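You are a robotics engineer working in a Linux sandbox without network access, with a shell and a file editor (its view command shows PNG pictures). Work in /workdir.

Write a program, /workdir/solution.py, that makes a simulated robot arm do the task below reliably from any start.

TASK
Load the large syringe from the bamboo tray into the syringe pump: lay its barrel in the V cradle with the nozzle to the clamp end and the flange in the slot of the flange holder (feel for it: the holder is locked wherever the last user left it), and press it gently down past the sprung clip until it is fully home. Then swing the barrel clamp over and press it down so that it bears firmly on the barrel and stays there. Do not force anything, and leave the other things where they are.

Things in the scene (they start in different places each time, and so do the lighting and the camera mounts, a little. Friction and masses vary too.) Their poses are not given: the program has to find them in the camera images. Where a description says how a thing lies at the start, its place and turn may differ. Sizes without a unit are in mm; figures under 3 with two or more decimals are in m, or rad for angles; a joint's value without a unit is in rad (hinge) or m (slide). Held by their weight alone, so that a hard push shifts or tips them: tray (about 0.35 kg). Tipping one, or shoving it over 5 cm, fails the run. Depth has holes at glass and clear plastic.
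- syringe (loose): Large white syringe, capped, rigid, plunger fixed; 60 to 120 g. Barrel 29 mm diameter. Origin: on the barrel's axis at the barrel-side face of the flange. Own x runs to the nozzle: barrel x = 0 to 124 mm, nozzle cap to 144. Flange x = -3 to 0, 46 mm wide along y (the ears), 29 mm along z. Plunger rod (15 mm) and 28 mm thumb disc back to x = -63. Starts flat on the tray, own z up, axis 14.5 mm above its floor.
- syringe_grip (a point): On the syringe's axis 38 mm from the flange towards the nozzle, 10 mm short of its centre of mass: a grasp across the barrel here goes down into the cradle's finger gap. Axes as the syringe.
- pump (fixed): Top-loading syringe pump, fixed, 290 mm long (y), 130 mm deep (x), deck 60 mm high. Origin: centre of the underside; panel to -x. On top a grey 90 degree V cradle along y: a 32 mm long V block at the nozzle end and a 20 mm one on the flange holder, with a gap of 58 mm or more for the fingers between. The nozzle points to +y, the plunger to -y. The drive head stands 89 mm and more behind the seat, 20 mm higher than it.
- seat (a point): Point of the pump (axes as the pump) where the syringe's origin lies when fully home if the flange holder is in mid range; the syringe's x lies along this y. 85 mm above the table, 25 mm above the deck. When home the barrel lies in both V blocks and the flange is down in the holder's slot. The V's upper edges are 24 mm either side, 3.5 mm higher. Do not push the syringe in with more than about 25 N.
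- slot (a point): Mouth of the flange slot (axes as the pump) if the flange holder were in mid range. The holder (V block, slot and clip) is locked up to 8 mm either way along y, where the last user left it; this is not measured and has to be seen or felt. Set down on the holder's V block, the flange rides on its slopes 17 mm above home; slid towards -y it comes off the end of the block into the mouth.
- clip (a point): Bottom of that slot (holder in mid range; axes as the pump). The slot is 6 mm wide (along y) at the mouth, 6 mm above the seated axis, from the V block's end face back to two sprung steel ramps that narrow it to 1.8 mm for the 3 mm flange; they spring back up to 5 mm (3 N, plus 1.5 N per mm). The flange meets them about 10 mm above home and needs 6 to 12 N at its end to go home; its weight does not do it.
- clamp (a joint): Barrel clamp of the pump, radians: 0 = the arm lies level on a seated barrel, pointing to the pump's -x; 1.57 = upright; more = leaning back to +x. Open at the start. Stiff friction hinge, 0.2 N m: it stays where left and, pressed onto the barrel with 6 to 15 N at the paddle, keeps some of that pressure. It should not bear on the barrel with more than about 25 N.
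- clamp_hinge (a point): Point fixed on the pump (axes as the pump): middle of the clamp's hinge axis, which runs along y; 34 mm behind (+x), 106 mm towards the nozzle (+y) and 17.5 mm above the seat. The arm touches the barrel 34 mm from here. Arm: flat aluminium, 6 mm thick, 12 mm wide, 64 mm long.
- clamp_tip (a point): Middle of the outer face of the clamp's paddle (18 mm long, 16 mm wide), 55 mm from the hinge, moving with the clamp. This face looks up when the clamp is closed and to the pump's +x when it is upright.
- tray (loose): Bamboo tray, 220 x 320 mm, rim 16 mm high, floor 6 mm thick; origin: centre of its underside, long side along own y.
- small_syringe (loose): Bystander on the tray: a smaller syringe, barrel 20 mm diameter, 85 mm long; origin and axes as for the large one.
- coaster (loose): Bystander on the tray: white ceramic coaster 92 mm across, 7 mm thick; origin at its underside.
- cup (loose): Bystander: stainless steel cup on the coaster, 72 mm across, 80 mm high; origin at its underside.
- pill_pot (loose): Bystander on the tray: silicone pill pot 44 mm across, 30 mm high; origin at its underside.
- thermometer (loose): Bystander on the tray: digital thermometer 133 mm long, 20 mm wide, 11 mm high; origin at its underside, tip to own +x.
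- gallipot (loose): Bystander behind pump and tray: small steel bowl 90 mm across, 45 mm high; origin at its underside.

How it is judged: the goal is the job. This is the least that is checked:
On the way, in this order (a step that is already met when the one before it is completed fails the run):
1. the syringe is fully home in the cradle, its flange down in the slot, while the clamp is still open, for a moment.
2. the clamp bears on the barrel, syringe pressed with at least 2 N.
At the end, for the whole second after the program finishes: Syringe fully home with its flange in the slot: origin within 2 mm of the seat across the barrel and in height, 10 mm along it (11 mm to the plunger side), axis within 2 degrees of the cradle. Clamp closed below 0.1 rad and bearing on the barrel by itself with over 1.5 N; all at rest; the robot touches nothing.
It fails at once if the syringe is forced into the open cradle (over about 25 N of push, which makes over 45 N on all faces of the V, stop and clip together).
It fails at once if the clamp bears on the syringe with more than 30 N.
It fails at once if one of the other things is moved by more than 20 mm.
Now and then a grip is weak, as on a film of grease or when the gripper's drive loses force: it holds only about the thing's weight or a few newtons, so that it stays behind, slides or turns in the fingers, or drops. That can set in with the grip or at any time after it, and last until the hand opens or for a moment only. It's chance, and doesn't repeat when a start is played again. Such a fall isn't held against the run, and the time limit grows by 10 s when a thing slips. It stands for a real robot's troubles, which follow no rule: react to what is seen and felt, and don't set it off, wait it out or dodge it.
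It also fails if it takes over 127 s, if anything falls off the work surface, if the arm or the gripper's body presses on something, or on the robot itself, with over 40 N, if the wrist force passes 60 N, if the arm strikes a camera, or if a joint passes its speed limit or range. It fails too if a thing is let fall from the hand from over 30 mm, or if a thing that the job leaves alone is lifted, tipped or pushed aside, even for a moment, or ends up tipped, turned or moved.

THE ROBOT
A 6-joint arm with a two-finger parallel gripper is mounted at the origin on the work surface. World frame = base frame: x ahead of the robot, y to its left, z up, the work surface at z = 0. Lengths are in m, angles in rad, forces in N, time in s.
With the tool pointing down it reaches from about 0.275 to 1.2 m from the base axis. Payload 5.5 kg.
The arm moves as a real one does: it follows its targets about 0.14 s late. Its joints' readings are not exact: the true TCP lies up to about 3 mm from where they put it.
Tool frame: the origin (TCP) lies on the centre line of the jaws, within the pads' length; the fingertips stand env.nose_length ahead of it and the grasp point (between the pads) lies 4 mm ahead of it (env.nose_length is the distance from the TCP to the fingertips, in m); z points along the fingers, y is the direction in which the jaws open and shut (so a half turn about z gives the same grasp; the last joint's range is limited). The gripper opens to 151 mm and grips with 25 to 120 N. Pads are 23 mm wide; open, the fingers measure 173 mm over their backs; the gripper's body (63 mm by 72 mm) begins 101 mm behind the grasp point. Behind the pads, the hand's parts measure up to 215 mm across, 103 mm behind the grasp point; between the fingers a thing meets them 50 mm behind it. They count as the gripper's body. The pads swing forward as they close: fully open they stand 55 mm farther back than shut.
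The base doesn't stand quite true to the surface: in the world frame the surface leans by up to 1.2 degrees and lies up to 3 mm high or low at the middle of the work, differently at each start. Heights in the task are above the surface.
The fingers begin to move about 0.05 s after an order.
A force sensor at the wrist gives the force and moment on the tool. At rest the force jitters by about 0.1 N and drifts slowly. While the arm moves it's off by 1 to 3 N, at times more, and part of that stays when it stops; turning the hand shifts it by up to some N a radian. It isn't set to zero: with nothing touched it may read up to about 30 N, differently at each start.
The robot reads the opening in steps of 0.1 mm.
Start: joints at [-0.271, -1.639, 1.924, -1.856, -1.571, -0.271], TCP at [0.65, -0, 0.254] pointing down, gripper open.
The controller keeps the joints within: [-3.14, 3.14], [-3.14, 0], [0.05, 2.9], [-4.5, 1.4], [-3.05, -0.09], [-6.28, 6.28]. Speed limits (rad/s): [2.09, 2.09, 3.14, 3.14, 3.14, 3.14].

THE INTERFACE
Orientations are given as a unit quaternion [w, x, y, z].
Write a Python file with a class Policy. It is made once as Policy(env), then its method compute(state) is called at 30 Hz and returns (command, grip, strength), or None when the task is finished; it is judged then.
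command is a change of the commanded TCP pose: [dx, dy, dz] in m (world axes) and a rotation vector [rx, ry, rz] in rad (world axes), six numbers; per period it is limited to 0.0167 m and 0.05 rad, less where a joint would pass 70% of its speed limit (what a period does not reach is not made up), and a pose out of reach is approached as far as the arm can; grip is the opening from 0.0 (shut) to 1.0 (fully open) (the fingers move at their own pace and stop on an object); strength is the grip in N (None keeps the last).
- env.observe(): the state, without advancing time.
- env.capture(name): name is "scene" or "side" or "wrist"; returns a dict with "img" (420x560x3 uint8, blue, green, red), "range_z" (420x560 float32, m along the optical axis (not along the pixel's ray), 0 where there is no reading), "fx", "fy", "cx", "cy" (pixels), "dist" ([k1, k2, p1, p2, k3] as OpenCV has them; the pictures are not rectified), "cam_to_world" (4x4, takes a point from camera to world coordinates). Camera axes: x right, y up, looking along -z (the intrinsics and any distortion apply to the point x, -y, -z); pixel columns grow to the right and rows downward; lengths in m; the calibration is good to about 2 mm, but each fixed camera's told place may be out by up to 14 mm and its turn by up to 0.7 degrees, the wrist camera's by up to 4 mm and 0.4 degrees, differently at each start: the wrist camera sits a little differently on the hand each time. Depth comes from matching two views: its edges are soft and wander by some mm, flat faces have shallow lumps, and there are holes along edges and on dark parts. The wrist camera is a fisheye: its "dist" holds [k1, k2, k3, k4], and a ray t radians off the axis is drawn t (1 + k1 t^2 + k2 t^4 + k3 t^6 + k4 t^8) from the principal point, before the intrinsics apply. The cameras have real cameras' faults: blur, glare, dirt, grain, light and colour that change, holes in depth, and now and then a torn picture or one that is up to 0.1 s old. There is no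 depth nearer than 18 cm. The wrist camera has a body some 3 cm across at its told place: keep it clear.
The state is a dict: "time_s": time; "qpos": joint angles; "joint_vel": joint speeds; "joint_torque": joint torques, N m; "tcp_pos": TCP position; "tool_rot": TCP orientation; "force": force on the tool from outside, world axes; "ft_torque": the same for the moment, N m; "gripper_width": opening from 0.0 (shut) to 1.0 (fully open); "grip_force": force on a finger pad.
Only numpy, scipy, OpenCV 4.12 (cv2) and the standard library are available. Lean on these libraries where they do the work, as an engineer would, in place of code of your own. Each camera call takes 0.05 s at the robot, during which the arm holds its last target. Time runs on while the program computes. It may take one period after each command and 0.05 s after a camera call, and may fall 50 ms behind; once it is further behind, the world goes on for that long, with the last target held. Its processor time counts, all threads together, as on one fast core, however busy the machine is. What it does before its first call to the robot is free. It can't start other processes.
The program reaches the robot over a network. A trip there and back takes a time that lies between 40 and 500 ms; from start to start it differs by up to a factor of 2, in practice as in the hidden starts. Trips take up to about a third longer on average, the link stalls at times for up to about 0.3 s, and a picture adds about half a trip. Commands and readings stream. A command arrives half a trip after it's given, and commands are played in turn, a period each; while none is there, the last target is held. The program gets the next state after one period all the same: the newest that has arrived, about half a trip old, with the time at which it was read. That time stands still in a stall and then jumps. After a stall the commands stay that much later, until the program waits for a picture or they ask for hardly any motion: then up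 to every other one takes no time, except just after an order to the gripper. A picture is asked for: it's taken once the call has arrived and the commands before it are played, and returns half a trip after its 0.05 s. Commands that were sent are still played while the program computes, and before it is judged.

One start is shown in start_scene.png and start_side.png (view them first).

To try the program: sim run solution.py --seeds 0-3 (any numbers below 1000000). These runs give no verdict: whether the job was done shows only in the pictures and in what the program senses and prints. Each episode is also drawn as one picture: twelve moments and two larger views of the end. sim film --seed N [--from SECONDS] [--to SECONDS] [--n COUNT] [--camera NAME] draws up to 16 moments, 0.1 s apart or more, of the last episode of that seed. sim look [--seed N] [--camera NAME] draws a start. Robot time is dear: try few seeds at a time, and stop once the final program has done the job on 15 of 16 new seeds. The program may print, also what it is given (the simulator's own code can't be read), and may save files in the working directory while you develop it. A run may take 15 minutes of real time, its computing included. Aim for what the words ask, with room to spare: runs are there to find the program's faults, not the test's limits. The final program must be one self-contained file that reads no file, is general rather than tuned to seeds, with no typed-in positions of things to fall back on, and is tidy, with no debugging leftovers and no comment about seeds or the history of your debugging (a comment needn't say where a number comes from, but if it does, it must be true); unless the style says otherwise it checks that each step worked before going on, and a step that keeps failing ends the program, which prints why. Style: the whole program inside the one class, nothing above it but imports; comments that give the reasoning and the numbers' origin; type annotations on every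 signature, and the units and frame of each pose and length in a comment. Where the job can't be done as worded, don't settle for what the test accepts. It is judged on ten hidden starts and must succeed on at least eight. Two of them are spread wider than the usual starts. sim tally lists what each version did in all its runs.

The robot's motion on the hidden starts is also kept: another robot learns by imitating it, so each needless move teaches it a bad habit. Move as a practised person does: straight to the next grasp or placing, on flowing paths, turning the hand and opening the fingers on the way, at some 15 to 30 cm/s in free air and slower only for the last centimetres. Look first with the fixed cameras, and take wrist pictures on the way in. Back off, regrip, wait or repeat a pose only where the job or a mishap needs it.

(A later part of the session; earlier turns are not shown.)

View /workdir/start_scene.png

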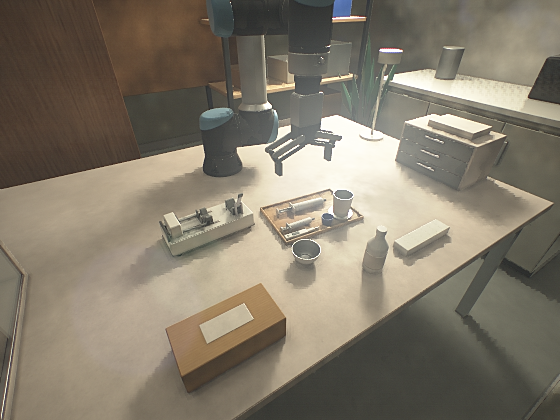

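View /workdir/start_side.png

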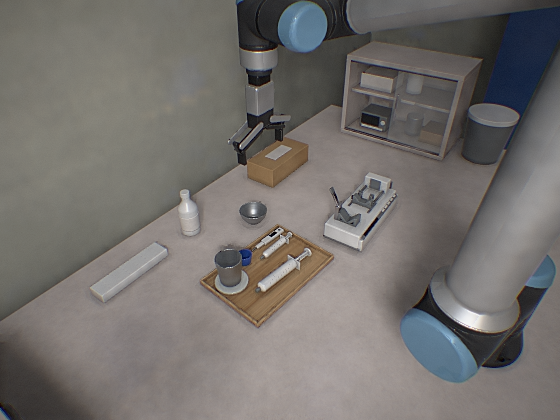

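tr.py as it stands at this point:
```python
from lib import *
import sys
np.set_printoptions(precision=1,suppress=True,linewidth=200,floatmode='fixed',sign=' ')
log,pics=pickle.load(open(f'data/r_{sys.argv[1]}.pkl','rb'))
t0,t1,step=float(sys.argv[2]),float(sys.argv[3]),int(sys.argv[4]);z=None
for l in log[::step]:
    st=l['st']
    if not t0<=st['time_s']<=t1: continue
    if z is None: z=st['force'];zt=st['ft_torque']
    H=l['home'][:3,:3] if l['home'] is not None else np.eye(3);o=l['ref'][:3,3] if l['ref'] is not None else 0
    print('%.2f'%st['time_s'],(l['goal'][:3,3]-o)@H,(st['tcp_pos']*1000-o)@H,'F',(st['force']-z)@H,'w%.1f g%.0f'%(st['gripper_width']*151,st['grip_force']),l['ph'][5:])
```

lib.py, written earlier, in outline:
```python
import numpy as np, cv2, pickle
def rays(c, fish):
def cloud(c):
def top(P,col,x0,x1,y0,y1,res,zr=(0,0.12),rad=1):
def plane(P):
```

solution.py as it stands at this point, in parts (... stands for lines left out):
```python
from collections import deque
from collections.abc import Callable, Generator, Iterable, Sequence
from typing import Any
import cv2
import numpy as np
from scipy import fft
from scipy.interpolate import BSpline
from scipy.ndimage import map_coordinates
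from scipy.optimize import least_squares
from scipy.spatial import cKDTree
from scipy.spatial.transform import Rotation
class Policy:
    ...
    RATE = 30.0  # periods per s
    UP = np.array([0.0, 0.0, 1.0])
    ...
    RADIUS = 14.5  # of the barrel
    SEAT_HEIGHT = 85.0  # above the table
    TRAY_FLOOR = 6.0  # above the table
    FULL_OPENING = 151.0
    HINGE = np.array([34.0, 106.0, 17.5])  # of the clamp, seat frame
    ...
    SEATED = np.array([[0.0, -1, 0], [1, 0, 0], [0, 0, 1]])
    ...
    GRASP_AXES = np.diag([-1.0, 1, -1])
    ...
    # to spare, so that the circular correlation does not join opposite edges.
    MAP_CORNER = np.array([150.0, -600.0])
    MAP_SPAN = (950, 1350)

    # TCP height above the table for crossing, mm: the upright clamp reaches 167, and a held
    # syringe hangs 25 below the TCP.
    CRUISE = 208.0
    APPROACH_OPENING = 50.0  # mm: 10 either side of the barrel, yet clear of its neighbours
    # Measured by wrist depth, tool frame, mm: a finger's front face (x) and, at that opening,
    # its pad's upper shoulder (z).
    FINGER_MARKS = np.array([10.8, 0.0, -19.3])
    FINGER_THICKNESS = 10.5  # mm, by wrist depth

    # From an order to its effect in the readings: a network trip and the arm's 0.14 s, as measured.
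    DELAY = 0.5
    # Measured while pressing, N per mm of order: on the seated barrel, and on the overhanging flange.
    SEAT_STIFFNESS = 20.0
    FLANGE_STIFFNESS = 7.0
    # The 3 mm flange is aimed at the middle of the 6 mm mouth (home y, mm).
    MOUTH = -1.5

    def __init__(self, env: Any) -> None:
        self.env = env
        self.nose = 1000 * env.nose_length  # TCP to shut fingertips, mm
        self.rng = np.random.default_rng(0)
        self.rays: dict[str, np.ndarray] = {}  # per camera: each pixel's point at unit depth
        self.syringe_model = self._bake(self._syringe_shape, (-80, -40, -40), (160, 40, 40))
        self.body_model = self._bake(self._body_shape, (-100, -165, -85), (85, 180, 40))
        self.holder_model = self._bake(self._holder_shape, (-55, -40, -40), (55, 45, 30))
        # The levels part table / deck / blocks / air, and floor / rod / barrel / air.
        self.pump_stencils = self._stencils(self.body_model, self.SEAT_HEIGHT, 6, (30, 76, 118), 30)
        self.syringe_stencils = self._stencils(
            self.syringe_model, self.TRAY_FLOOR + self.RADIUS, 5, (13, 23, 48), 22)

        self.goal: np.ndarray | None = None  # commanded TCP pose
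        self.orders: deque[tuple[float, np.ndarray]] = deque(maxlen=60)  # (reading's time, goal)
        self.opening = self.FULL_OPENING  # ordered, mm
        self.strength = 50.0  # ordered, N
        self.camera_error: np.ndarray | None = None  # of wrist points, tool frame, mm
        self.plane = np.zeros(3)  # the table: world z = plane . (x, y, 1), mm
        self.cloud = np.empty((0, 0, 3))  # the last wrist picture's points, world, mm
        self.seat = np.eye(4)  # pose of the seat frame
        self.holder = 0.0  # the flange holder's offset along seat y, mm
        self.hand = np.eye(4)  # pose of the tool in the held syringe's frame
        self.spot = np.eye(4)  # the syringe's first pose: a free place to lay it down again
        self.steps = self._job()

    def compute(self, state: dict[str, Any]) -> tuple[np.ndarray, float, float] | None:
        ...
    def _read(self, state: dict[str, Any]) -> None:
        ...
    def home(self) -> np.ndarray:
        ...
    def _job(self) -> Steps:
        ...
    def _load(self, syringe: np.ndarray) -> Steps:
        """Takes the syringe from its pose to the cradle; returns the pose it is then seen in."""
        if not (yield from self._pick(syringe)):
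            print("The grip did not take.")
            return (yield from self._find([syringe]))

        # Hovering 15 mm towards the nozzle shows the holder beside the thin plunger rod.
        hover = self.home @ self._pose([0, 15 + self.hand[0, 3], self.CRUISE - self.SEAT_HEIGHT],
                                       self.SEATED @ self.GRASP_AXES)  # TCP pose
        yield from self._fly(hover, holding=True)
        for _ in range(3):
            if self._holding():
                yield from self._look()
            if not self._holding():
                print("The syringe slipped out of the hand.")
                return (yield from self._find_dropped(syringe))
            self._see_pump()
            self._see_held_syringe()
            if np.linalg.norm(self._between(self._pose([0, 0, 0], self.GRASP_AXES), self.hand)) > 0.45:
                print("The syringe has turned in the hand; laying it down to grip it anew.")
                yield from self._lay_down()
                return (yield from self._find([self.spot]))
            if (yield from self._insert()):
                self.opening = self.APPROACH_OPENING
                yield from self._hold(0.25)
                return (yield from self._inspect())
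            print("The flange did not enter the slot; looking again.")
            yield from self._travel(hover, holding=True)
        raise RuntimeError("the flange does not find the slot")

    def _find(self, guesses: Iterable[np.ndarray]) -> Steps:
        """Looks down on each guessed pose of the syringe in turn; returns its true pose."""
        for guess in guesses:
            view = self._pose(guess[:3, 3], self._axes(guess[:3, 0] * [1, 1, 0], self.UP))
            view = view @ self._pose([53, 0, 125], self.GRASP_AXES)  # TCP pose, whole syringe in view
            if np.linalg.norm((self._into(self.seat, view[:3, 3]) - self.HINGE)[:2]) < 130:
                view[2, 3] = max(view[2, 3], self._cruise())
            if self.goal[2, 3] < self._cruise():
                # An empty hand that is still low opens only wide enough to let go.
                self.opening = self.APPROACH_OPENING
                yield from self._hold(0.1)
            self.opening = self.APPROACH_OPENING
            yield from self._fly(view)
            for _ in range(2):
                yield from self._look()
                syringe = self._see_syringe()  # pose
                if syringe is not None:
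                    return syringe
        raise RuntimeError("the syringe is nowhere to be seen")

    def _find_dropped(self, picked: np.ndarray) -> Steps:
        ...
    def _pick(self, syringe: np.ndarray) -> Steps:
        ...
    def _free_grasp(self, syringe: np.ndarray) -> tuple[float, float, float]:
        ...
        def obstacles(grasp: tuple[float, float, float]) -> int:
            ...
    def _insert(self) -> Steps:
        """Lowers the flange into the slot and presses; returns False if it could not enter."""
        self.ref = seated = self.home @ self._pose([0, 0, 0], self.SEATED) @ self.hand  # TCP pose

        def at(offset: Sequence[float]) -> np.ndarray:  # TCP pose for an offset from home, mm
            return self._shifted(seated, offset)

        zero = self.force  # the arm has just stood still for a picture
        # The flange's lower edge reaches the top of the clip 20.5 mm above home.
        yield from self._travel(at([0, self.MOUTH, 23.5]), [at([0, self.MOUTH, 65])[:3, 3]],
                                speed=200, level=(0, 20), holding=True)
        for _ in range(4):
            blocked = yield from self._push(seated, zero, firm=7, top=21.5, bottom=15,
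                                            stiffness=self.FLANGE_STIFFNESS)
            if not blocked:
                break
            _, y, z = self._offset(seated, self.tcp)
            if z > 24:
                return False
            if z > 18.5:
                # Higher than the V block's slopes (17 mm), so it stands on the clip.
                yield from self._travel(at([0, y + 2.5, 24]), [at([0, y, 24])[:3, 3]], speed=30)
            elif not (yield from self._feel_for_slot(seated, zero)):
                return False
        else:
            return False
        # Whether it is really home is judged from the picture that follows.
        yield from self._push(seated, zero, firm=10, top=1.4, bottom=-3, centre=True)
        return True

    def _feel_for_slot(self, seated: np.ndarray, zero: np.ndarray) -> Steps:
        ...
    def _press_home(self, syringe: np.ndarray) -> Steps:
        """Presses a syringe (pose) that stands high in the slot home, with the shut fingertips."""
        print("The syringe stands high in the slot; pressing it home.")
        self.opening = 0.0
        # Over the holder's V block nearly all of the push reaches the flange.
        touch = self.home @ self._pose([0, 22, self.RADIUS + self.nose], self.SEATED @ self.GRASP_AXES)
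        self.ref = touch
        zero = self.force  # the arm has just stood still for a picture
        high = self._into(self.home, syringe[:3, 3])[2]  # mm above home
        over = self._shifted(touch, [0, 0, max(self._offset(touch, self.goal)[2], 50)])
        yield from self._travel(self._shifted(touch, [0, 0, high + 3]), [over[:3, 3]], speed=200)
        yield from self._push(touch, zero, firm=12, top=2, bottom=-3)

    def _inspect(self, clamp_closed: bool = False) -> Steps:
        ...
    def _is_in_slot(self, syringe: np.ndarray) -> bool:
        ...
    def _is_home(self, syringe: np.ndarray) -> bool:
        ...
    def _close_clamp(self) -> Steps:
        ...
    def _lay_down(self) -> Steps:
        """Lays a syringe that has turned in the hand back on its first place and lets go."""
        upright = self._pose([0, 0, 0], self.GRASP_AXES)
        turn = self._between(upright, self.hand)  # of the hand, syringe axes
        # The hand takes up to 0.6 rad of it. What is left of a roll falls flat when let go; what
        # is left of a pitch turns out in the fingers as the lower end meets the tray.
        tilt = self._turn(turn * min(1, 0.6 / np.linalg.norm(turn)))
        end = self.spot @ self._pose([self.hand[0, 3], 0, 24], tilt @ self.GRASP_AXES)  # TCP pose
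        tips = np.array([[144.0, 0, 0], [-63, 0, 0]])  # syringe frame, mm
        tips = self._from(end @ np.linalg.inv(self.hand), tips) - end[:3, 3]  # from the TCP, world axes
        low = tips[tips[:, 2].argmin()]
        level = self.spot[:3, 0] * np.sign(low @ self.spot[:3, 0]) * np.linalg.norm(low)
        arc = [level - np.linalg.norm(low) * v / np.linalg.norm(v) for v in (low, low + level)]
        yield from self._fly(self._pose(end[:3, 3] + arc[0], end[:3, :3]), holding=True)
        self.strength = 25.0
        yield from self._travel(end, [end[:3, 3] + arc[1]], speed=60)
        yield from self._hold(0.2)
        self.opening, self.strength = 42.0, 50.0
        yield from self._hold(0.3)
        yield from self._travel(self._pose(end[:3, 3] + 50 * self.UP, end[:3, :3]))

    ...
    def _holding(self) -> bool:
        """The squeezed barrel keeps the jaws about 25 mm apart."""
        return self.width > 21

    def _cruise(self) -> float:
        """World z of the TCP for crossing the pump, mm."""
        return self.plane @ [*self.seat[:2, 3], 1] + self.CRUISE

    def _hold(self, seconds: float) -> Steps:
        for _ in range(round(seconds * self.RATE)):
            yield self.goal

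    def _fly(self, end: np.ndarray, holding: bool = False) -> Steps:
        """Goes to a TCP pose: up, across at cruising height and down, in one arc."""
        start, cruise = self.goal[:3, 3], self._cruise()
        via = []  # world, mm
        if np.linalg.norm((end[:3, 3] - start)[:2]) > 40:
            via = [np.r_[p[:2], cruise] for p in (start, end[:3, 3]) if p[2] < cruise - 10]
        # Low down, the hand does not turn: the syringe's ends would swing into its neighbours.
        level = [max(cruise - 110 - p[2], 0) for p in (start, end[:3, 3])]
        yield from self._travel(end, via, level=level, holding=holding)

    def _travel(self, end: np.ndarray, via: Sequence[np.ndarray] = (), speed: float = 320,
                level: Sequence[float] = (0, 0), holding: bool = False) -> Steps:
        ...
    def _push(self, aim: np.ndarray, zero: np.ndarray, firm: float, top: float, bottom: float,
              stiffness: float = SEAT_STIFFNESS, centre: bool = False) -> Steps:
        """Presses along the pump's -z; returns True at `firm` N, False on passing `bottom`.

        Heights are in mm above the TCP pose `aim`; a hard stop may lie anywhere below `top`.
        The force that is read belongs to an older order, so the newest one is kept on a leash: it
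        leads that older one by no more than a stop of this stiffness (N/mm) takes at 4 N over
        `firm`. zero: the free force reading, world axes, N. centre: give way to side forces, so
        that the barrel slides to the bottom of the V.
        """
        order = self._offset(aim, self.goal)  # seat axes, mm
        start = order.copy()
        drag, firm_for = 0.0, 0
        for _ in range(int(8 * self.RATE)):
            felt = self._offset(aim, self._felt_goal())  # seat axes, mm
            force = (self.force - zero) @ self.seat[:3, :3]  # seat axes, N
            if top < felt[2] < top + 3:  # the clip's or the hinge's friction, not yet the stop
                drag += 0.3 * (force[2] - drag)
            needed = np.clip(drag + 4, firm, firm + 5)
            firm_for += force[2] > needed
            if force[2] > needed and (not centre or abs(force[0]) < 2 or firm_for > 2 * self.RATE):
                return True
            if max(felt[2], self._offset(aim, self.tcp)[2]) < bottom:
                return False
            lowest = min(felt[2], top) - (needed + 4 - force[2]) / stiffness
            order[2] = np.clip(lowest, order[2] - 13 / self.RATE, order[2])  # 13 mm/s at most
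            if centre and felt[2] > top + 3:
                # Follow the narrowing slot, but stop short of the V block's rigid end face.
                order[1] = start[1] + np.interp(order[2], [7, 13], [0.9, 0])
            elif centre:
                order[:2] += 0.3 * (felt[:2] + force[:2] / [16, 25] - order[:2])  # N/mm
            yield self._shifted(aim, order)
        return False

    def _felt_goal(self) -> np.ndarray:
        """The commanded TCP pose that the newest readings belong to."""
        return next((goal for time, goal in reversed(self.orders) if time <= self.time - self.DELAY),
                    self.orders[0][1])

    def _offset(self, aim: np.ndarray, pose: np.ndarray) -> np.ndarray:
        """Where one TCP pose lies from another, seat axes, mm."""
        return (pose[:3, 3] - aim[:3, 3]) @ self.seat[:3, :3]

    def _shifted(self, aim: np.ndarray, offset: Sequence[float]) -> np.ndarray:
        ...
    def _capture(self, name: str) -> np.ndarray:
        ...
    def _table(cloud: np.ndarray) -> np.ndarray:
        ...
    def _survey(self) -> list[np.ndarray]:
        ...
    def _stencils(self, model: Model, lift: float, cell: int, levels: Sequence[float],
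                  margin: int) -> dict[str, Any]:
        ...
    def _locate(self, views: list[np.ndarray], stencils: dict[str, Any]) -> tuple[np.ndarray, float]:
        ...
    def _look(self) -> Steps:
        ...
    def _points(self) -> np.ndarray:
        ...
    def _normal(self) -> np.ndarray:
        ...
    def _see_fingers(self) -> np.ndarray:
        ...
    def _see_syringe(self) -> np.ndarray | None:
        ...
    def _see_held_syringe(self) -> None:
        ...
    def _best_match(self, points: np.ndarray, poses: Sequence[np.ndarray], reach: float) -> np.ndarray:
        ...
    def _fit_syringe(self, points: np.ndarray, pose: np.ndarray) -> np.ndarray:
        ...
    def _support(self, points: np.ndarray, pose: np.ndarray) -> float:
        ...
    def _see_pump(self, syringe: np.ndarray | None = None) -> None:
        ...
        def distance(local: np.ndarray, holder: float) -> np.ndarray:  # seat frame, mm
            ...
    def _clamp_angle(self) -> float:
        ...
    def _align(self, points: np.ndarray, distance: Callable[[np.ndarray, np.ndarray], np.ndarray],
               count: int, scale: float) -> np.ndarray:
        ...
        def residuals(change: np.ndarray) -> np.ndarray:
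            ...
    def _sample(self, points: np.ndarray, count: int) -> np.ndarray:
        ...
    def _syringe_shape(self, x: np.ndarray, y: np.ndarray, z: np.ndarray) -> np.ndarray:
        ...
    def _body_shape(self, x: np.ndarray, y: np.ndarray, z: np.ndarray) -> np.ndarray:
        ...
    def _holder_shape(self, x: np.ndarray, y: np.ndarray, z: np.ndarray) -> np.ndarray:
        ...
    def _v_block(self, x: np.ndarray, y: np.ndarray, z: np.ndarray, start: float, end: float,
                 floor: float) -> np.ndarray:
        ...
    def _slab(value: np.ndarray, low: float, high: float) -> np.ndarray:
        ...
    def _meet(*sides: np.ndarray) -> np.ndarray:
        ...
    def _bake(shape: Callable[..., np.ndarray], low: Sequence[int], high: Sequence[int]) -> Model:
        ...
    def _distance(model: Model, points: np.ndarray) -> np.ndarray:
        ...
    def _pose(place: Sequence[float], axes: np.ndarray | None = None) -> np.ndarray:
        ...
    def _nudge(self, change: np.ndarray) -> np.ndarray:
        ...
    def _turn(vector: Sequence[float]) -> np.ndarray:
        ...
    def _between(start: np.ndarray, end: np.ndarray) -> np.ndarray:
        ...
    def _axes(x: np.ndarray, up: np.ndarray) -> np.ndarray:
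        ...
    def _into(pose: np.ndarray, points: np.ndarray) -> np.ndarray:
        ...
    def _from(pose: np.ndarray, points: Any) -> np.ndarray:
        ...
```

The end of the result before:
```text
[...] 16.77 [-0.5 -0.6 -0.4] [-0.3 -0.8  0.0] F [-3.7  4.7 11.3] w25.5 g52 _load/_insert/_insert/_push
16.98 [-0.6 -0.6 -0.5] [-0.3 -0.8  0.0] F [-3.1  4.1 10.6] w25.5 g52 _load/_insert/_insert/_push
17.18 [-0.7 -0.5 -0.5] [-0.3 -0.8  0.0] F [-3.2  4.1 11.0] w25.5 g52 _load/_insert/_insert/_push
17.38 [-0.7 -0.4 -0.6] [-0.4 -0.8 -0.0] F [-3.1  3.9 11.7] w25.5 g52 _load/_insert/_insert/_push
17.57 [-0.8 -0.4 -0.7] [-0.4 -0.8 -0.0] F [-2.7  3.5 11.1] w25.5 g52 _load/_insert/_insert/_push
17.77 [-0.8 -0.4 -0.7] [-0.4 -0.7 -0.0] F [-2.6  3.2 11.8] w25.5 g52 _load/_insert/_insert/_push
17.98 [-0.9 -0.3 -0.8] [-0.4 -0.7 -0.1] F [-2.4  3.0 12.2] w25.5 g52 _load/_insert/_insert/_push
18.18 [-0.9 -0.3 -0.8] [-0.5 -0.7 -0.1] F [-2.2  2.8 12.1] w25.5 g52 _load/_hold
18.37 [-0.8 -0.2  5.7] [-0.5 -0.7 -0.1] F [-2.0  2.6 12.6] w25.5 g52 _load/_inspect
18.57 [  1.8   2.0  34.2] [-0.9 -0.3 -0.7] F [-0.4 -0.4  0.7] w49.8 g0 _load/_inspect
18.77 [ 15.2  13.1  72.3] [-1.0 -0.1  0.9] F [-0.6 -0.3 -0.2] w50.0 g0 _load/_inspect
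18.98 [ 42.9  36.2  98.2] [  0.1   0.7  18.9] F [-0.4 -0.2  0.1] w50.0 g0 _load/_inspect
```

```bash
cd /workdir; python3 - <<'E'
s=open('solution.py').read()
a=s.index("        order = self._offset(aim, self.goal)  # seat axes, mm");b=s.index("    def _felt_goal(")
s=s[:a]+'''        order = self._offset(aim, self.goal)  # seat axes, mm
        start = order.copy()
        # The loaded arm bends away from its base, which would shove the barrel up one face of the
        # V. The order is drawn in by as much, just before the load comes.
        outward = np.r_[aim[:2, 3], 0] @ self.seat[:3, :3]
        drawn_in = -self.ARM_BEND * firm * outward[:2] / np.linalg.norm(outward)
        drag, firm_for = 0.0, 0
        for _ in range(int(8 * self.RATE)):
            felt = self._offset(aim, self._felt_goal())  # seat axes, mm
            force = (self.force - zero) @ self.seat[:3, :3]  # seat axes, N
            if top < felt[2] < top + 3:  # the clip's or the hinge's friction, not yet the stop
                drag += 0.3 * (force[2] - drag)
            needed = np.clip(drag + 4, firm, firm + 5)
            firm_for += force[2] > needed
            # On one face of the V alone, the side force is a third of the push or more.
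            centred = not centre or abs(force[0]) < 0.3 * force[2] or firm_for > 1.5 * self.RATE
            if force[2] > needed and centred:
                return True
            if max(felt[2], self._offset(aim, self.tcp)[2]) < bottom:
                return False
            lead = (needed + 5 - force[2]) / stiffness  # mm
            speed = np.clip(lead / self.DELAY + 6 * max(order[2] - top, 0), 0, 14)  # mm/s
            order[2] = np.clip(min(felt[2], top) - lead, order[2] - speed / self.RATE, order[2])
            if centre and felt[2] > top:
                # Follow the narrowing slot, but stop short of the V block's rigid end face.
                order[:2] = start[:2] + drawn_in * np.interp(order[2], [top, top + 4], [1, 0])
                order[1] += np.interp(order[2], [7, 13], [1.0, 0])
            elif centre:
                order[:2] += 0.3 * (felt[:2] + force[:2] / 14 - order[:2])  # 14 N/mm
            yield self._shifted(aim, order)
        return False

'''+s[b:]
s=s.replace("takes at 4 N over","takes at 5 N over").replace("""    SEAT_STIFFNESS = 20.0
    FLANGE_STIFFNESS = 7.0
""","""    SEAT_STIFFNESS = 18.0
    FLANGE_STIFFNESS = 4.5
    ARM_BEND = 0.07  # measured: mm that the TCP gives away from the base per N of upward force
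""").replace("firm=10, top=1.4","firm=10, top=1.2").replace("yield from self._push(touch, zero, firm=12, top=2, bottom=-3)","yield from self._push(touch, zero, firm=11, top=1.2, bottom=-3)")
s=s.replace("""        via = []  # world, mm
        if np.linalg.norm((end[:3, 3] - start)[:2]) > 40:
            via = [np.r_[p[:2], cruise] for p in (start, end[:3, 3]) if p[2] < cruise - 10]
""","""        height = cruise if np.linalg.norm((end[:3, 3] - start)[:2]) > 60 else max(start[2], end[2, 3])
        via = [np.r_[p[:2], height] for p in (start, end[:3, 3]) if p[2] < height - 10]  # world, mm
""")
s=s.replace("""            if self.goal[2, 3] < self._cruise():
                # An empty hand that is still low opens only wide enough to let go.
                self.opening = self.APPROACH_OPENING
                yield from self._hold(0.1)
""","").replace("""            print("The grip did not take.")
""","""            print("The grip did not take.")
            yield from self._let_go()
""").replace("""                self.opening = self.APPROACH_OPENING
                yield from self._hold(0.25)
""","""                yield from self._let_go()
""").replace("""        self.opening, self.strength = 42.0, 50.0
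        yield from self._hold(0.3)
""","""        self.strength = self.GRIP
        yield from self._let_go()
""").replace("self.strength = 50.0  #","self.strength = self.GRIP  #").replace("""    APPROACH_OPENING =""","""    GRIP = 50.0  # N: enough that the clip's push on the overhanging flange does not turn the barrel
    APPROACH_OPENING =""").replace("""    def _hold(self, seconds""","""    def _let_go(self) -> Steps:
        \"\"\"Opens just clear of the barrel; the fingers start sooner than the arm, so 0.15 s will do.\"\"\"
        self.opening = 42.0
        yield from self._hold(0.15)

    def _hold(self, seconds""")
open('solution.py','w').write(s)
E
cat > miss.py <<'E'

_B2 = Policy
class Policy(_B2):
    def _insert(s):
        s.MOUTH = 3.0 if not hasattr(s,'again') else -1.5
        s.again=1
        r = yield from super()._insert()
        return r
E
cat solution.py hook.py miss.py > dev.py; sim run dev.py --seeds 3 | grep -v -E 'support|paddle|drawn' | tee o.txt; python3 tr.py $(grep TAG o.txt | awk '{print $2}') 9 30 6;  cat solution.py hook.py > dev.py; sim run dev.py --seeds 4-7 | grep -v -E 'support|paddle|drawn'
```

```text
seed 3: ran (41.58 s, 1.93 s of it while the program computed)
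  peaks (forces smoothed over 0.04 s; joint_speed as a share of its limit): {'wrist_N': 24.04, 'joint_speed': 0.58}
  printed:
    TAG 5261
       locate [ 534. -114.   85.] -0.0313457053741761 3.4856381
       locate [450.  222.5  20.5] 1.4116818798794004 3.4495466
       fingers [ 12.73  -0.04 -20.25]
       ends [-90.99 335.05 -65.66 -77.95 439.24 -64.76]
       pump [-0.9  -1.89 -1.5 ] [ 0.39 -1.79  4.26] 3.052034907587772 0.77375 514
       hand [38.14  0.36 13.18] [ 0.1  -0.13 -0.32] 2952
       pump [ 0.05  0.27 -0.52] [-0.02  0.05  0.17] 3.7415491062777093 0.7353125 499
       ends [  1.6    0.06   3.24   1.69 105.05   2.12]
    The syringe stands high in the slot; pressing it home.
       pump [0.2  0.22 0.06] [-0.09  0.1   0.16] 3.837753073280557 0.721875 401
       ends [  1.43  -0.98   1.71   1.99 104.02   1.74]
    The syringe stands high in the slot; pressing it home.
       pump [-0.23 -0.28 -0.04] [ 0.11 -0.01 -0.19] 3.935026719888446 0.7359375 504
       ends [  1.54   0.24   1.77   1.7  105.24   1.52]
    The syringe stands high in the slot; pressing it home.
       pump [0.12 0.39 0.01] [-0.05 -0.02 -0.  ] 4.05430877881402 0.7359375 458
       ends [  1.49   0.28   1.78   1.7  105.28   1.55]
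    The syringe stands high in the slot; pressing it home.
       pump [-0.1  -0.37  0.1 ] [-0.01 -0.13  0.07] 3.9597426210476003 0.7221875 473
       ends [  1.36   0.1    1.59   1.7  105.1    1.5 ]
    The syringe stands high in the slot; pressing it home.
       pump [ 0.11  0.16 -0.16] [ 0.07  0.12 -0.01] 4.098435762091552 0.7396875 484
       ends [  1.31   0.41   1.67   1.61 105.41   1.42]
    Stopped: the syringe is still not home after six tries.
1 run
9.13 [  0.9   4.4  49.8] [   8.6   16.2  107.2] F [ 0.0  0.0  0.0] w25.5 g51 _load/_insert/_insert/_travel
9.33 [  0.0   3.0  27.1] [  5.5  11.1  88.2] F [-0.6 -0.7  0.2] w25.5 g51 _load/_insert/_insert/_travel
9.53 [  0.0   3.0  22.2] [  2.0   5.8  59.8] F [-0.6 -0.5  0.3] w25.5 g51 _load/_insert/_insert/_push
9.72 [  0.0   3.0  20.9] [  0.2   3.5  34.8] F [-0.4 -0.5 -1.1] w25.5 g51 _load/_insert/_insert/_push
9.93 [-0.0  3.0 19.8] [-0.2  3.1 23.6] F [-0.6 -0.5 -0.2] w25.5 g51 _load/_insert/_insert/_push
10.13 [  0.0   3.0  18.9] [-0.1  3.0 21.3] F [-0.5 -0.1 -0.1] w25.5 g51 _load/_insert/_insert/_push
10.33 [  0.0   3.0  17.9] [-0.1  3.0 20.1] F [-0.2 -0.2 -0.4] w25.5 g51 _load/_insert/_insert/_push
10.53 [  0.0   3.0  16.8] [-0.1  3.0 19.1] F [-0.4 -0.1 -0.2] w25.5 g51 _load/_insert/_insert/_push
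10.72 [  0.0   3.0  15.9] [-0.1  3.0 18.2] F [-0.2 -0.2 -0.8] w25.5 g51 _load/_insert/_insert/_push
10.93 [  0.0   3.0  15.1] [-0.1  3.0 17.2] F [-0.8 -0.0  0.4] w25.5 g51 _load/_insert/_insert/_push
11.13 [  0.0   3.0  14.3] [-0.0  3.0 16.3] F [-1.5  0.4  2.3] w25.5 g51 _load/_insert/_insert/_push
11.33 [  0.0   3.0  13.9] [-0.0  2.9 15.4] F [-2.9  0.9  4.6] w25.5 g51 _load/_insert/_insert/_push
11.53 [-0.0  3.1 12.4] [  0.1   2.9  14.7] F [-4.2  1.6  6.9] w25.5 g51 _load/_insert/_insert/_push
11.73 [-0.0  3.6  9.6] [  0.1   2.9  14.4] F [-4.3  2.2  8.2] w25.5 g52 _load/_insert/_insert/_push
11.93 [-0.0  4.0  6.8] [  0.5   2.5  13.7] F [ 4.7 -6.6 -0.0] w25.5 g51 _load/_insert/_insert/_push
12.13 [-0.2  4.0  4.0] [  0.4   2.0  11.2] F [ -2.9 -14.4   2.5] w25.5 g51 _load/_insert/_insert/_push
12.33 [-0.6  4.1  1.9] [ 0.7  2.0  8.8] F [ -2.2 -15.5   7.4] w25.5 g52 _load/_insert/_insert/_push
12.53 [-0.7  4.1  1.3] [ 1.0  2.0  6.3] F [ -1.1 -16.1   9.0] w25.5 g52 _load/_insert/_insert/_push
12.73 [-0.7  4.1  1.1] [ 0.8  1.8  4.0] F [ -0.8 -19.2   9.0] w25.5 g52 _load/_insert/_insert/_push
12.93 [-0.7  4.1  1.0] [ 0.7  1.7  3.2] F [ -2.2 -19.7  11.9] w25.5 g52 _load/_insert/_insert/_push
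13.13 [-0.7  3.7  0.8] [ 0.7  1.6  2.9] F [ -2.8 -19.6  13.4] w25.5 g53 _load/_insert/_insert/_push
13.33 [-0.9  2.9  0.7] [ 0.7  1.6  2.8] F [ -3.2 -19.8  13.1] w25.5 g53 _load/_insert/_insert/_push
13.53 [-0.9  2.8  0.7] [ 0.6  1.5  2.6] F [ -2.4 -17.9  11.8] w25.5 g52 _load/_let_go/_hold
13.73 [-0.7  2.9 10.2] [ 0.4  1.3  2.2] F [  0.5 -12.9   8.6] w25.5 g52 _load/_inspect
13.93 [  2.9   5.5  40.5] [-0.7  2.6  0.9] F [-0.5  0.3 -0.1] w40.7 g0 _load/_inspect
14.13 [ 18.3  16.7  77.5] [-1.0  3.0  5.8] F [-0.9  0.1 -0.7] w41.9 g0 _load/_inspect
14.33 [  47.1   37.7  100.2] [  1.3   4.5  29.6] F [-0.4 -0.3 -0.1] w41.9 g0 _load/_inspect
14.53 [  73.5   56.9  106.4] [ 12.7  12.4  65.1] F [-1.1 -0.4  0.6] w14.4 g0 _load/_inspect
14.73 [  84.4   64.8  106.8] [ 37.6  30.2  93.4] F [-0.7  0.1  1.8] w0.0 g0 _load/_inspect
14.93 [  84.4   64.8  106.8] [  64.2   49.7  104.5] F [-0.2 -0.1  0.6] w-0.0 g0 _load/_inspect/_look/_hold
15.87 [ 80.2  76.6  84.1] [ 84.2  80.4  84.1] F [-0.2 -0.1  0.3] w-0.0 g0 _press_home/_travel
16.07 [ 62.5  59.7  82.6] [ 84.1  80.4  84.1] F [-0.3 -0.1  0.4] w0.0 g0 _press_home/_travel
16.27 [ 36.9  35.3  75.2] [ 81.8  78.2  84.1] F [ 0.5  0.7  0.9] w-0.0 g0 _press_home/_travel
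16.47 [ 12.8  12.3  55.2] [ 68.0  64.9  83.1] F [ 0.0  0.3  0.1] w-0.0 g0 _press_home/_travel
16.66 [  1.6   1.5  26.1] [ 45.8  43.3  78.2] F [-0.2 -0.1  1.1] w-0.0 g0 _press_home/_travel
16.86 [ 0.0  0.0  7.7] [ 20.9  19.4  62.6] F [-0.7 -0.1  0.8] w0.0 g0 _press_home/_travel
17.07 [ 0.0 -0.0  4.4] [  4.8   4.2  34.6] F [-0.8 -0.3  0.4] w0.0 g0 _press_home/_push
17.27 [ 0.0 -0.0  2.0] [  0.4   0.5  12.6] F [-0.1 -0.6 -1.3] w0.0 g0 _press_home/_push
17.47 [-0.0  0.0  1.2] [-0.0  0.1  5.5] F [-0.3 -0.1  0.1] w0.0 g0 _press_home/_push
17.67 [ 0.0  0.0  0.8] [-0.0  0.0  2.6] F [-0.0 -0.3  0.2] w0.0 g0 _press_home/_push
17.87 [-0.0 -0.0  0.5] [ 0.1 -0.0  1.5] F [-0.6  0.6  2.4] w0.0 g1 _press_home/_push
18.07 [ 0.0 -0.0  0.3] [ 0.1 -0.1  1.1] F [-0.5  0.0  3.0] w0.0 g1 _press_home/_push
18.27 [-0.0  0.0  0.0] [ 0.2 -0.1  0.8] F [-1.3  0.5  5.3] w0.0 g2 _press_home/_push
18.47 [ 0.0 -0.0 -0.1] [ 0.2 -0.1  0.7] F [-2.8  1.2  8.5] w0.0 g4 _press_home/_push
18.67 [ 0.0  0.0  1.6] [ 0.3 -0.2  0.6] F [-4.3  2.3 12.3] w0.0 g6 _inspect
18.87 [  1.8   1.7  22.6] [ 0.3 -0.2  0.5] F [-5.3  2.7 14.3] w0.0 g7 _inspect
19.07 [ 14.5  13.9  54.9] [ 0.1 -0.1  1.0] F [ 0.1 -0.2 -0.6] w0.0 g0 _inspect
19.27 [ 41.0  39.2  75.9] [  0.8   1.1  14.6] F [-1.0 -0.5  0.1] w0.0 g0 _inspect
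19.47 [ 67.5  64.5  82.6] [  9.8   9.1  44.1] F [-0.9 -0.8  0.2] w0.0 g0 _inspect
19.67 [ 82.8  79.1  83.5] [ 32.3  30.1  69.6] F [-0.3  0.1  1.4] w-0.0 g0 _inspect
19.87 [ 84.0  80.3  83.5] [ 59.1  55.9  80.7] F [ 0.4  0.2  0.8] w-0.0 g0 _inspect/_look/_hold
20.79 [ 82.8  78.7  83.7] [ 83.9  79.6  83.7] F [-0.5 -0.2  0.2] w0.0 g0 _press_home/_travel
20.99 [ 69.3  65.8  83.1] [ 83.9  79.6  83.7] F [-0.6 -0.1  0.3] w0.0 g0 _press_home/_travel
21.18 [ 45.4  43.1  78.2] [ 83.4  79.1  83.7] F [ 0.2  0.5  0.2] w-0.0 g0 _press_home/_travel
21.39 [ 19.5  18.5  62.5] [ 73.7  69.8  83.4] F [ 0.1  0.7  0.8] w-0.0 g0 _press_home/_travel
21.59 [  3.6   3.4  34.1] [ 53.5  50.5  80.2] F [-0.4  0.2  1.2] w-0.0 g0 _press_home/_travel
21.79 [  0.1   0.1  10.2] [ 28.3  26.3  68.5] F [-0.2 -0.2  1.1] w0.0 g0 _press_home/_travel
21.98 [ 0.0  0.0  3.8] [  9.3   8.3  45.1] F [-0.8 -0.7  0.2] w0.0 g0 _press_home/_push
22.19 [ 0.0 -0.0  1.7] [  1.1   1.1  17.6] F [-0.5 -0.2 -0.2] w0.0 g0 _press_home/_push
22.39 [-0.0  0.0  1.1] [-0.1  0.2  5.5] F [-0.5  0.1  0.0] w0.0 g0 _press_home/_push
22.59 [ 0.0  0.0  0.7] [-0.0  0.0  2.3] F [-0.2 -0.2  0.6] w-0.0 g0 _press_home/_push
22.79 [-0.0  0.0  0.4] [-0.0  0.0  1.3] F [-0.1  0.0  0.6] w0.0 g0 _press_home/_push
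22.99 [ 0.0  0.0  0.0] [-0.0  0.0  0.9] F [-0.1 -0.0  0.5] w0.0 g0 _press_home/_push
23.19 [-0.0  0.0 -0.0] [ 0.1 -0.0  0.7] F [-2.3  1.6  6.2] w0.0 g3 _press_home/_push
23.38 [ 0.0  0.0 -0.1] [ 0.2 -0.1  0.5] F [-4.2  2.8 11.2] w0.0 g5 _press_home/_push
23.59 [  0.6   0.6  13.3] [ 0.2 -0.1  0.5] F [-5.2  3.4 12.9] w0.0 g6 _inspect
23.78 [  8.4   8.0  44.4] [ 0.2 -0.1  0.5] F [-5.3  3.3 12.8] w0.0 g6 _inspect
23.99 [ 31.4  30.0  70.9] [ 0.1  0.4  7.7] F [-0.5 -0.4 -0.7] w-0.0 g0 _inspect
24.19 [ 59.5  56.8  81.4] [  5.3   5.0  33.6] F [-0.7 -0.7  0.1] w0.0 g0 _inspect
24.39 [ 79.5  75.9  83.4] [ 23.6  21.9  62.6] F [-0.5 -0.6  0.8] w0.0 g0 _inspect
24.59 [ 84.0  80.2  83.5] [ 50.5  47.5  78.4] F [ 0.2  0.2  1.6] w0.0 g0 _inspect/_look/_hold
24.78 [ 84.0  80.2  83.5] [ 72.5  68.9  82.9] F [ 0.4  0.5  0.7] w-0.0 g0 _inspect/_look/_hold
25.68 [ 75.4  72.8  83.1] [ 83.9  81.0  83.3] F [-0.3  0.1  0.4] w0.0 g0 _press_home/_travel
25.88 [ 54.3  52.3  80.3] [ 83.8  80.8  83.3] F [-0.0  0.4  0.6] w0.0 g0 _press_home/_travel
26.08 [ 27.9  26.9  69.2] [ 78.5  75.7  83.2] F [-0.1  1.2 -0.3] w-0.0 g0 _press_home/_travel
26.28 [  7.3   7.1  44.3] [ 61.7  59.3  81.5] F [ 0.6  0.7  0.6] w0.0 g0 _press_home/_travel
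26.48 [  0.5   0.5  16.6] [ 37.0  35.2  73.6] F [ 0.1 -0.4  0.6] w0.0 g0 _press_home/_travel
26.68 [-0.0  0.0  4.8] [ 14.1  13.0  53.3] F [-0.8 -0.5  0.6] w0.0 g0 _press_home/_travel
26.88 [-0.0  0.0  2.2] [  2.6   2.4  25.4] F [-0.2 -0.4 -0.1] w0.0 g0 _press_home/_push
27.08 [ 0.0  0.0  1.2] [ 0.0  0.3  7.8] F [-0.4 -0.4 -0.4] w0.0 g0 _press_home/_push
27.28 [-0.0  0.0  0.9] [-0.0  0.0  3.1] F [-0.4 -0.0  0.1] w0.0 g0 _press_home/_push
27.48 [-0.0  0.0  0.5] [-0.0  0.0  1.5] F [-0.3 -0.2  0.2] w0.0 g0 _press_home/_push
27.68 [-0.0  0.0  0.2] [-0.0  0.0  1.0] F [-0.4 -0.3  0.2] w0.0 g0 _press_home/_push
27.88 [-0.0  0.0 -0.1] [ 0.0 -0.0  0.7] F [-1.5  0.6  3.6] w0.0 g2 _press_home/_push
28.08 [ 0.0  0.0 -0.1] [ 0.1 -0.0  0.6] F [-3.6  1.8  8.5] w0.0 g4 _press_home/_push
28.28 [ 0.0  0.0  3.4] [ 0.2 -0.1  0.5] F [-5.3  2.8 12.5] w0.0 g6 _inspect
28.48 [  2.8   2.7  27.7] [ 0.2 -0.1  0.4] F [-5.9  3.2 13.9] w0.0 g7 _inspect
28.68 [ 18.2  17.4  59.6] [-0.1  0.1  1.6] F [-0.4 -0.0 -0.8] w0.0 g0 _inspect
28.88 [ 45.8  43.6  77.8] [  1.3   1.5  17.6] F [-0.3 -0.0 -0.6] w0.0 g0 _inspect
29.08 [ 71.1  67.7  83.0] [ 12.6  11.7  49.1] F [-0.9 -1.1  0.8] w0.0 g0 _inspect
29.28 [ 83.7  79.8  83.5] [ 36.8  34.4  72.4] F [-0.2 -0.2  1.6] w0.0 g0 _inspect
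29.48 [ 84.0  80.1  83.5] [ 63.0  59.6  81.5] F [ 0.3  0.8  0.8] w-0.0 g0 _inspect/_look/_hold
seed 4: ran (29.0 s, 0.98 s of it while the program computed)
  peaks (forces smoothed over 0.04 s; joint_speed as a share of its limit): {'wrist_N': 25.69, 'joint_speed': 0.39}
  printed:
    TAG 8950
       locate [417. 294.  85.] 6.066821603559472 3.4511504
       locate [ 365.  -247.5   20.5] 1.1868783791999935 3.1834712
       fingers [ 13.59  -0.26 -16.48]
       ends [  72.13 -522.76  -55.03   88.16 -419.    -56.09]
       pump [5.18 0.71 7.02] [-0.06  0.24  0.58] -3.3562273420230873 0.751875 438
       hand [38.32  0.19 13.78] [ 0.67 -0.1   0.13] 2907
       pump [ 0.38 -0.19 -0.64] [-0.02 -0.26  0.2 ] 0.6593803862372274 0.6996875 524
       ends [  0.19  -1.03   0.36   0.23 103.97   0.17]
       clamp 1.9626138926415944
       pump [-0.1   0.45  0.17] [-0.17  0.29  0.12] -0.19347063903411457 0.636875 568
       ends [ -0.17   0.95   0.14  -0.37 105.95   0.46]
    Done: the syringe is home and the clamp is pressed on it.
seed 5: ran (23.95 s, 0.89 s of it while the program computed)
  peaks (forces smoothed over 0.04 s; joint_speed as a share of its limit): {'wrist_N': 13.31, 'joint_speed': 0.53}
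  printed:
    TAG 7645
       locate [ 471. -213.   85.] 6.11351640085203 3.4579954
       locate [412.5 125.   20.5] 1.5551307844581763 3.4406562
       fingers [ 14.95   0.77 -16.3 ]
       ends [-114.86  331.29  -61.25 -127.25  435.54  -59.7 ]
       pump [-1.32 -6.46 -2.9 ] [ 0.84 -0.17  3.78] -7.541475677150473 0.7613957874882112 531
       hand [37.93  0.05 12.73] [ 0.85 -0.07  0.12] 2925
       pump [ 0.03 -0.12 -0.08] [ 0.    0.07 -0.09] -5.468259833262714 0.7590625 602
       ends [ -0.22  -0.26   0.24  -0.08 104.74   0.29]
       clamp 1.8291599231299944
       pump [0.71 0.06 0.16] [-0.09  0.06  0.12] -5.702325601343505 0.76625 604
       ends [ -0.65   7.98   0.09  -0.37 112.98   0.42]
    Stopped: the syringe left its seat under the clamp.
seed 6: ran (26.15 s, 0.98 s of it while the program computed)
  peaks (forces smoothed over 0.04 s; joint_speed as a share of its limit): {'wrist_N': 12.55, 'joint_speed': 0.35}
  printed:
    TAG 1720
       locate [555. 261.  85.] -0.06228879104136577 3.3999333
       locate [ 520.  -242.5   20.5] 0.8847956942034945 3.0542698
       fingers [ 12.65   0.99 -20.92]
       ends [   0.65 -501.52  -59.84   60.77 -415.44  -60.22]
       pump [-3.94  3.59  5.8 ] [0.32 0.48 0.16] 4.755375621414756 0.780625 434
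       hand [38.54  0.33 12.9 ] [-0.07 -0.24  0.15] 2952
       pump [ 0.08 -0.62 -0.43] [-0.04 -0.18  0.35] 7.007773466832976 0.75125 481
       ends [  0.03  -0.24   0.57   0.26 104.76   0.46]
       clamp 1.8235596942622825
       pump [0.22 0.43 0.16] [-0.02  0.21 -0.54] 6.80194111424948 0.6984375 660
       ends [  0.18  -0.04   0.44  -0.94 104.95   0.61]
    Done: the syringe is home and the clamp is pressed on it.
seed 7: ran (26.58 s, 0.98 s of it while the program computed)
  peaks (forces smoothed over 0.04 s; joint_speed as a share of its limit): {'wrist_N': 13.46, 'joint_speed': 0.47}
  printed:
    TAG 2325
       locate [ 540. -276.   85.] 6.098251240625663 3.5843565
       locate [482.5 245.   20.5] 1.8693860410338077 3.6734183
       fingers [ 12.07  -1.05 -19.33]
       ends [-151.11  497.86  -57.66 -200.18  590.67  -56.12]
       pump [ 4.5  -6.93 -1.29] [ 1.   -1.    3.11] 7.555682005766217 0.7375 364
       hand [38.57  0.51 13.15] [ 0.33 -0.14  0.36] 2898
       pump [ 0.16  0.36 -0.19] [ 0.1   0.2  -0.08] 6.639278689182024 0.7509375 434
       ends [ -0.07  -1.18   0.18  -0.18 103.82   0.08]
       clamp 1.715746955514911
       pump [ 0.76  0.29 -0.04] [-0.17  0.07  0.07] 5.373410142907506 0.6646875 600
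       ends [ -0.32   0.29   0.11  -0.74 105.29   0.42]
    Done: the syringe is home and the clamp is pressed on it.
4 run
```

```bash
cd /workdir; cat > pk.py <<'E'
from lib import *
import sys,itertools
np.set_printoptions(precision=1,suppress=True,linewidth=200,floatmode='fixed',sign=' ')
for tag in sys.argv[1:]:
    log,pics=pickle.load(open(f'data/r_{tag}.pkl','rb'));print('==',tag)
    F=np.array([l['st']['force'] for l in log]);z=F[0];i=0
    for ph,g in itertools.groupby(log,key=lambda l:l['ph']):
        g=list(g);n=len(g);l=g[-1];H=l['home'][:3,:3]
        f=(F[i:i+n]-z)@H;k=np.linalg.norm(f,axis=1).argmax();i+=n
        if ph.endswith('_look/_hold'): z=F[min(i,len(F)-1)];continue
        if n<3: continue
        o=(l['goal'][:3,3]-l['ref'][:3,3])@H if l['ref'] is not None and ph.endswith('push') else ''
        print('%5.1f %4.1fs'%(g[0]['st']['time_s'],n/30),ph[5:].ljust(34),'peak',f[k],'end',f[-1],'g%.0f'%min(x['st']['grip_force'] for x in g),o)
E
python3 pk.py 8950 7645 1720 2325
```

```text
== 8950
  0.0  2.1s _find/_fly/_travel                 peak [-0.4  3.4  0.2] end [ 0.1  0.9 -0.2] g0 
  3.5  0.9s _load/_pick/_travel                peak [ 0.8  0.1  1.4] end [-0.2 -0.0  0.8] g0 
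  5.4  0.1s _load/_pick/_hold                  peak [-0.5  0.7  1.0] end [-0.3  0.4  0.4] g0 
  5.5  0.7s _load/_pick                        peak [-1.8  2.6  9.7] end [-1.8  2.6  9.7] g0 
  6.1  3.3s _load/_fly/_travel                 peak [-2.2  3.0 13.7] end [ 0.2  0.9  0.2] g31 
  9.7  0.8s _load/_insert/_travel              peak [-0.7 -0.6  0.8] end [-0.5 -0.7  0.1] g51 
 11.3  6.0s _load/_insert/_push                peak [-11.8  -8.0  22.5] end [-4.6 -2.5 13.2] g6 [-1.4 -1.4 -1.5]
 17.3  0.1s _load/_let_go/_hold                peak [-4.1 -1.9 12.7] end [-3.4 -1.2 11.6] g53 
 17.4  1.2s _load/_inspect                     peak [-3.1 -1.1 11.3] end [-1.6 -1.2  0.8] g0 
 18.9  2.1s _close_clamp/_travel               peak [ 7.4 -1.1  6.8] end [ 4.2 -0.2  0.9] g0 
 21.8  3.7s _close_clamp/_push                 peak [-0.9 -1.9  8.2] end [-0.9 -1.9  8.2] g1 [ 0.4 -0.0 -3.0]
 25.5  0.8s _inspect                           peak [-2.2 -3.3 12.1] end [-0.3  0.1 -1.2] g0 
== 7645
  0.0  1.7s _find/_fly/_travel                 peak [ 2.1  0.0  0.7] end [ 0.6  0.7  1.2] g0 
  3.0  0.9s _load/_pick/_travel                peak [ 0.3  1.2  2.0] end [ 0.6  0.2  1.2] g0 
  4.6  0.1s _load/_pick/_hold                  peak [ 0.5  0.8  0.7] end [ 0.3  0.2  0.2] g0 
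  4.7  0.6s _load/_pick                        peak [-1.5 -0.4  6.3] end [-0.4  0.1  5.0] g0 
  5.3  2.3s _load/_fly/_travel                 peak [-1.5 -0.1  8.0] end [ 0.5 -0.5 -0.3] g34 
  8.0  0.9s _load/_insert/_travel              peak [ 0.0  1.4  1.2] end [-0.6  0.2  0.6] g51 
  9.6  4.5s _load/_insert/_push                peak [-0.6  4.4  9.9] end [-0.6  4.4  9.9] g51 [-0.6  0.1 -0.5]
 14.1  0.1s _load/_let_go/_hold                peak [-1.7  4.9 12.1] end [-1.7  4.9 12.1] g52 
 14.2  1.2s _load/_inspect                     peak [-2.3  4.8 13.5] end [-0.5  0.5  1.7] g0 
 15.7  2.0s _close_clamp/_travel               peak [ 4.9  0.5  4.0] end [ 4.2  0.4  1.5] g0 
 18.5  2.1s _close_clamp/_push                 peak [-0.9  2.2  8.4] end [-0.9  2.2  8.4] g1 [ 0.4 -0.0 -1.3]
 20.6  0.8s _inspect                           peak [-2.6  3.3 12.1] end [ 0.2  0.3  0.0] g0 
== 1720
  0.0  2.4s _find/_fly/_travel                 peak [ 0.0 -3.3  0.4] end [-0.0 -2.3  0.4] g0 
  3.7  0.9s _load/_pick/_travel                peak [ 0.7  0.4  1.7] end [ 0.3 -0.3  0.4] g0 
  5.3  0.1s _load/_pick/_hold                  peak [ 0.9  0.4 -0.5] end [ 0.9  0.4 -0.5] g0 
  5.4  0.6s _load/_pick                        peak [-1.2  1.3  8.3] end [-1.2  1.3  8.3] g0 
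  6.0  3.2s _load/_fly/_travel                 peak [-1.2  1.4  7.9] end [ 0.9  1.6  0.4] g31 
  9.4  0.8s _load/_insert/_travel              peak [-1.0 -0.9  0.8] end [-0.6 -0.8  1.0] g51 
 11.0  4.7s _load/_insert/_push                peak [-5.3 -3.1 12.6] end [-3.4 -1.7 10.8] g51 [-1.1 -1.1 -0.2]
 15.7  0.1s _load/_let_go/_hold                peak [-3.1 -1.6 10.2] end [-2.8 -1.5  9.7] g52 
 15.9  1.2s _load/_inspect                     peak [-2.8 -1.2  9.5] end [-1.0 -1.6  1.3] g0 
 17.3  2.0s _close_clamp/_travel               peak [ 4.8 -1.1  4.1] end [ 3.8 -0.6  1.6] g0 
 20.1  2.7s _close_clamp/_push                 peak [-1.2 -2.1  8.2] end [-1.2 -2.1  8.2] g1 [ 0.4  0.0 -1.8]
 22.8  0.8s _inspect                           peak [-2.2 -2.7 10.8] end [-0.4 -1.4  0.1] g0 
== 2325
  0.0  1.9s _find/_fly/_travel                 peak [ 1.8 -1.4  0.0] end [-0.8 -0.7  1.1] g0 
  3.3  0.9s _load/_pick/_travel                peak [-0.4  1.1  2.0] end [-0.4  0.4  1.0] g0 
  4.9  0.1s _load/_pick/_hold                  peak [-0.4  0.2  1.1] end [-0.4  0.2  1.1] g0 
  5.0  0.7s _load/_pick                        peak [-2.2 -0.4  3.8] end [-0.3  0.7  3.7] g0 
  5.6  3.1s _load/_fly/_travel                 peak [-2.8 -0.9 13.0] end [ 0.5 -0.3 -0.7] g40 
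  9.0  0.8s _load/_insert/_travel              peak [-0.9  0.3  1.3] end [-0.9  0.3  1.3] g51 
 10.7  4.9s _load/_insert/_push                peak [-2.4  4.0  9.6] end [-2.4  4.0  9.6] g51 [-0.7  0.1 -0.8]
 15.6  0.1s _load/_let_go/_hold                peak [-3.3  4.1 11.8] end [-3.3  4.1 11.8] g52 
 15.7  1.2s _load/_inspect                     peak [-3.5  4.1 12.9] end [-0.2 -0.6  1.2] g0 
 17.2  2.0s _close_clamp/_travel               peak [ 7.0 -0.1  1.3] end [ 3.5 -0.4  0.2] g0 
 20.0  3.1s _close_clamp/_push                 peak [-1.4  1.8  7.5] end [-1.4  1.8  7.5] g1 [ 0.4 -0.0 -2.4]
 23.1  0.8s _inspect                           peak [-3.0  2.6 10.9] end [-1.0 -0.7 -2.2] g0
```

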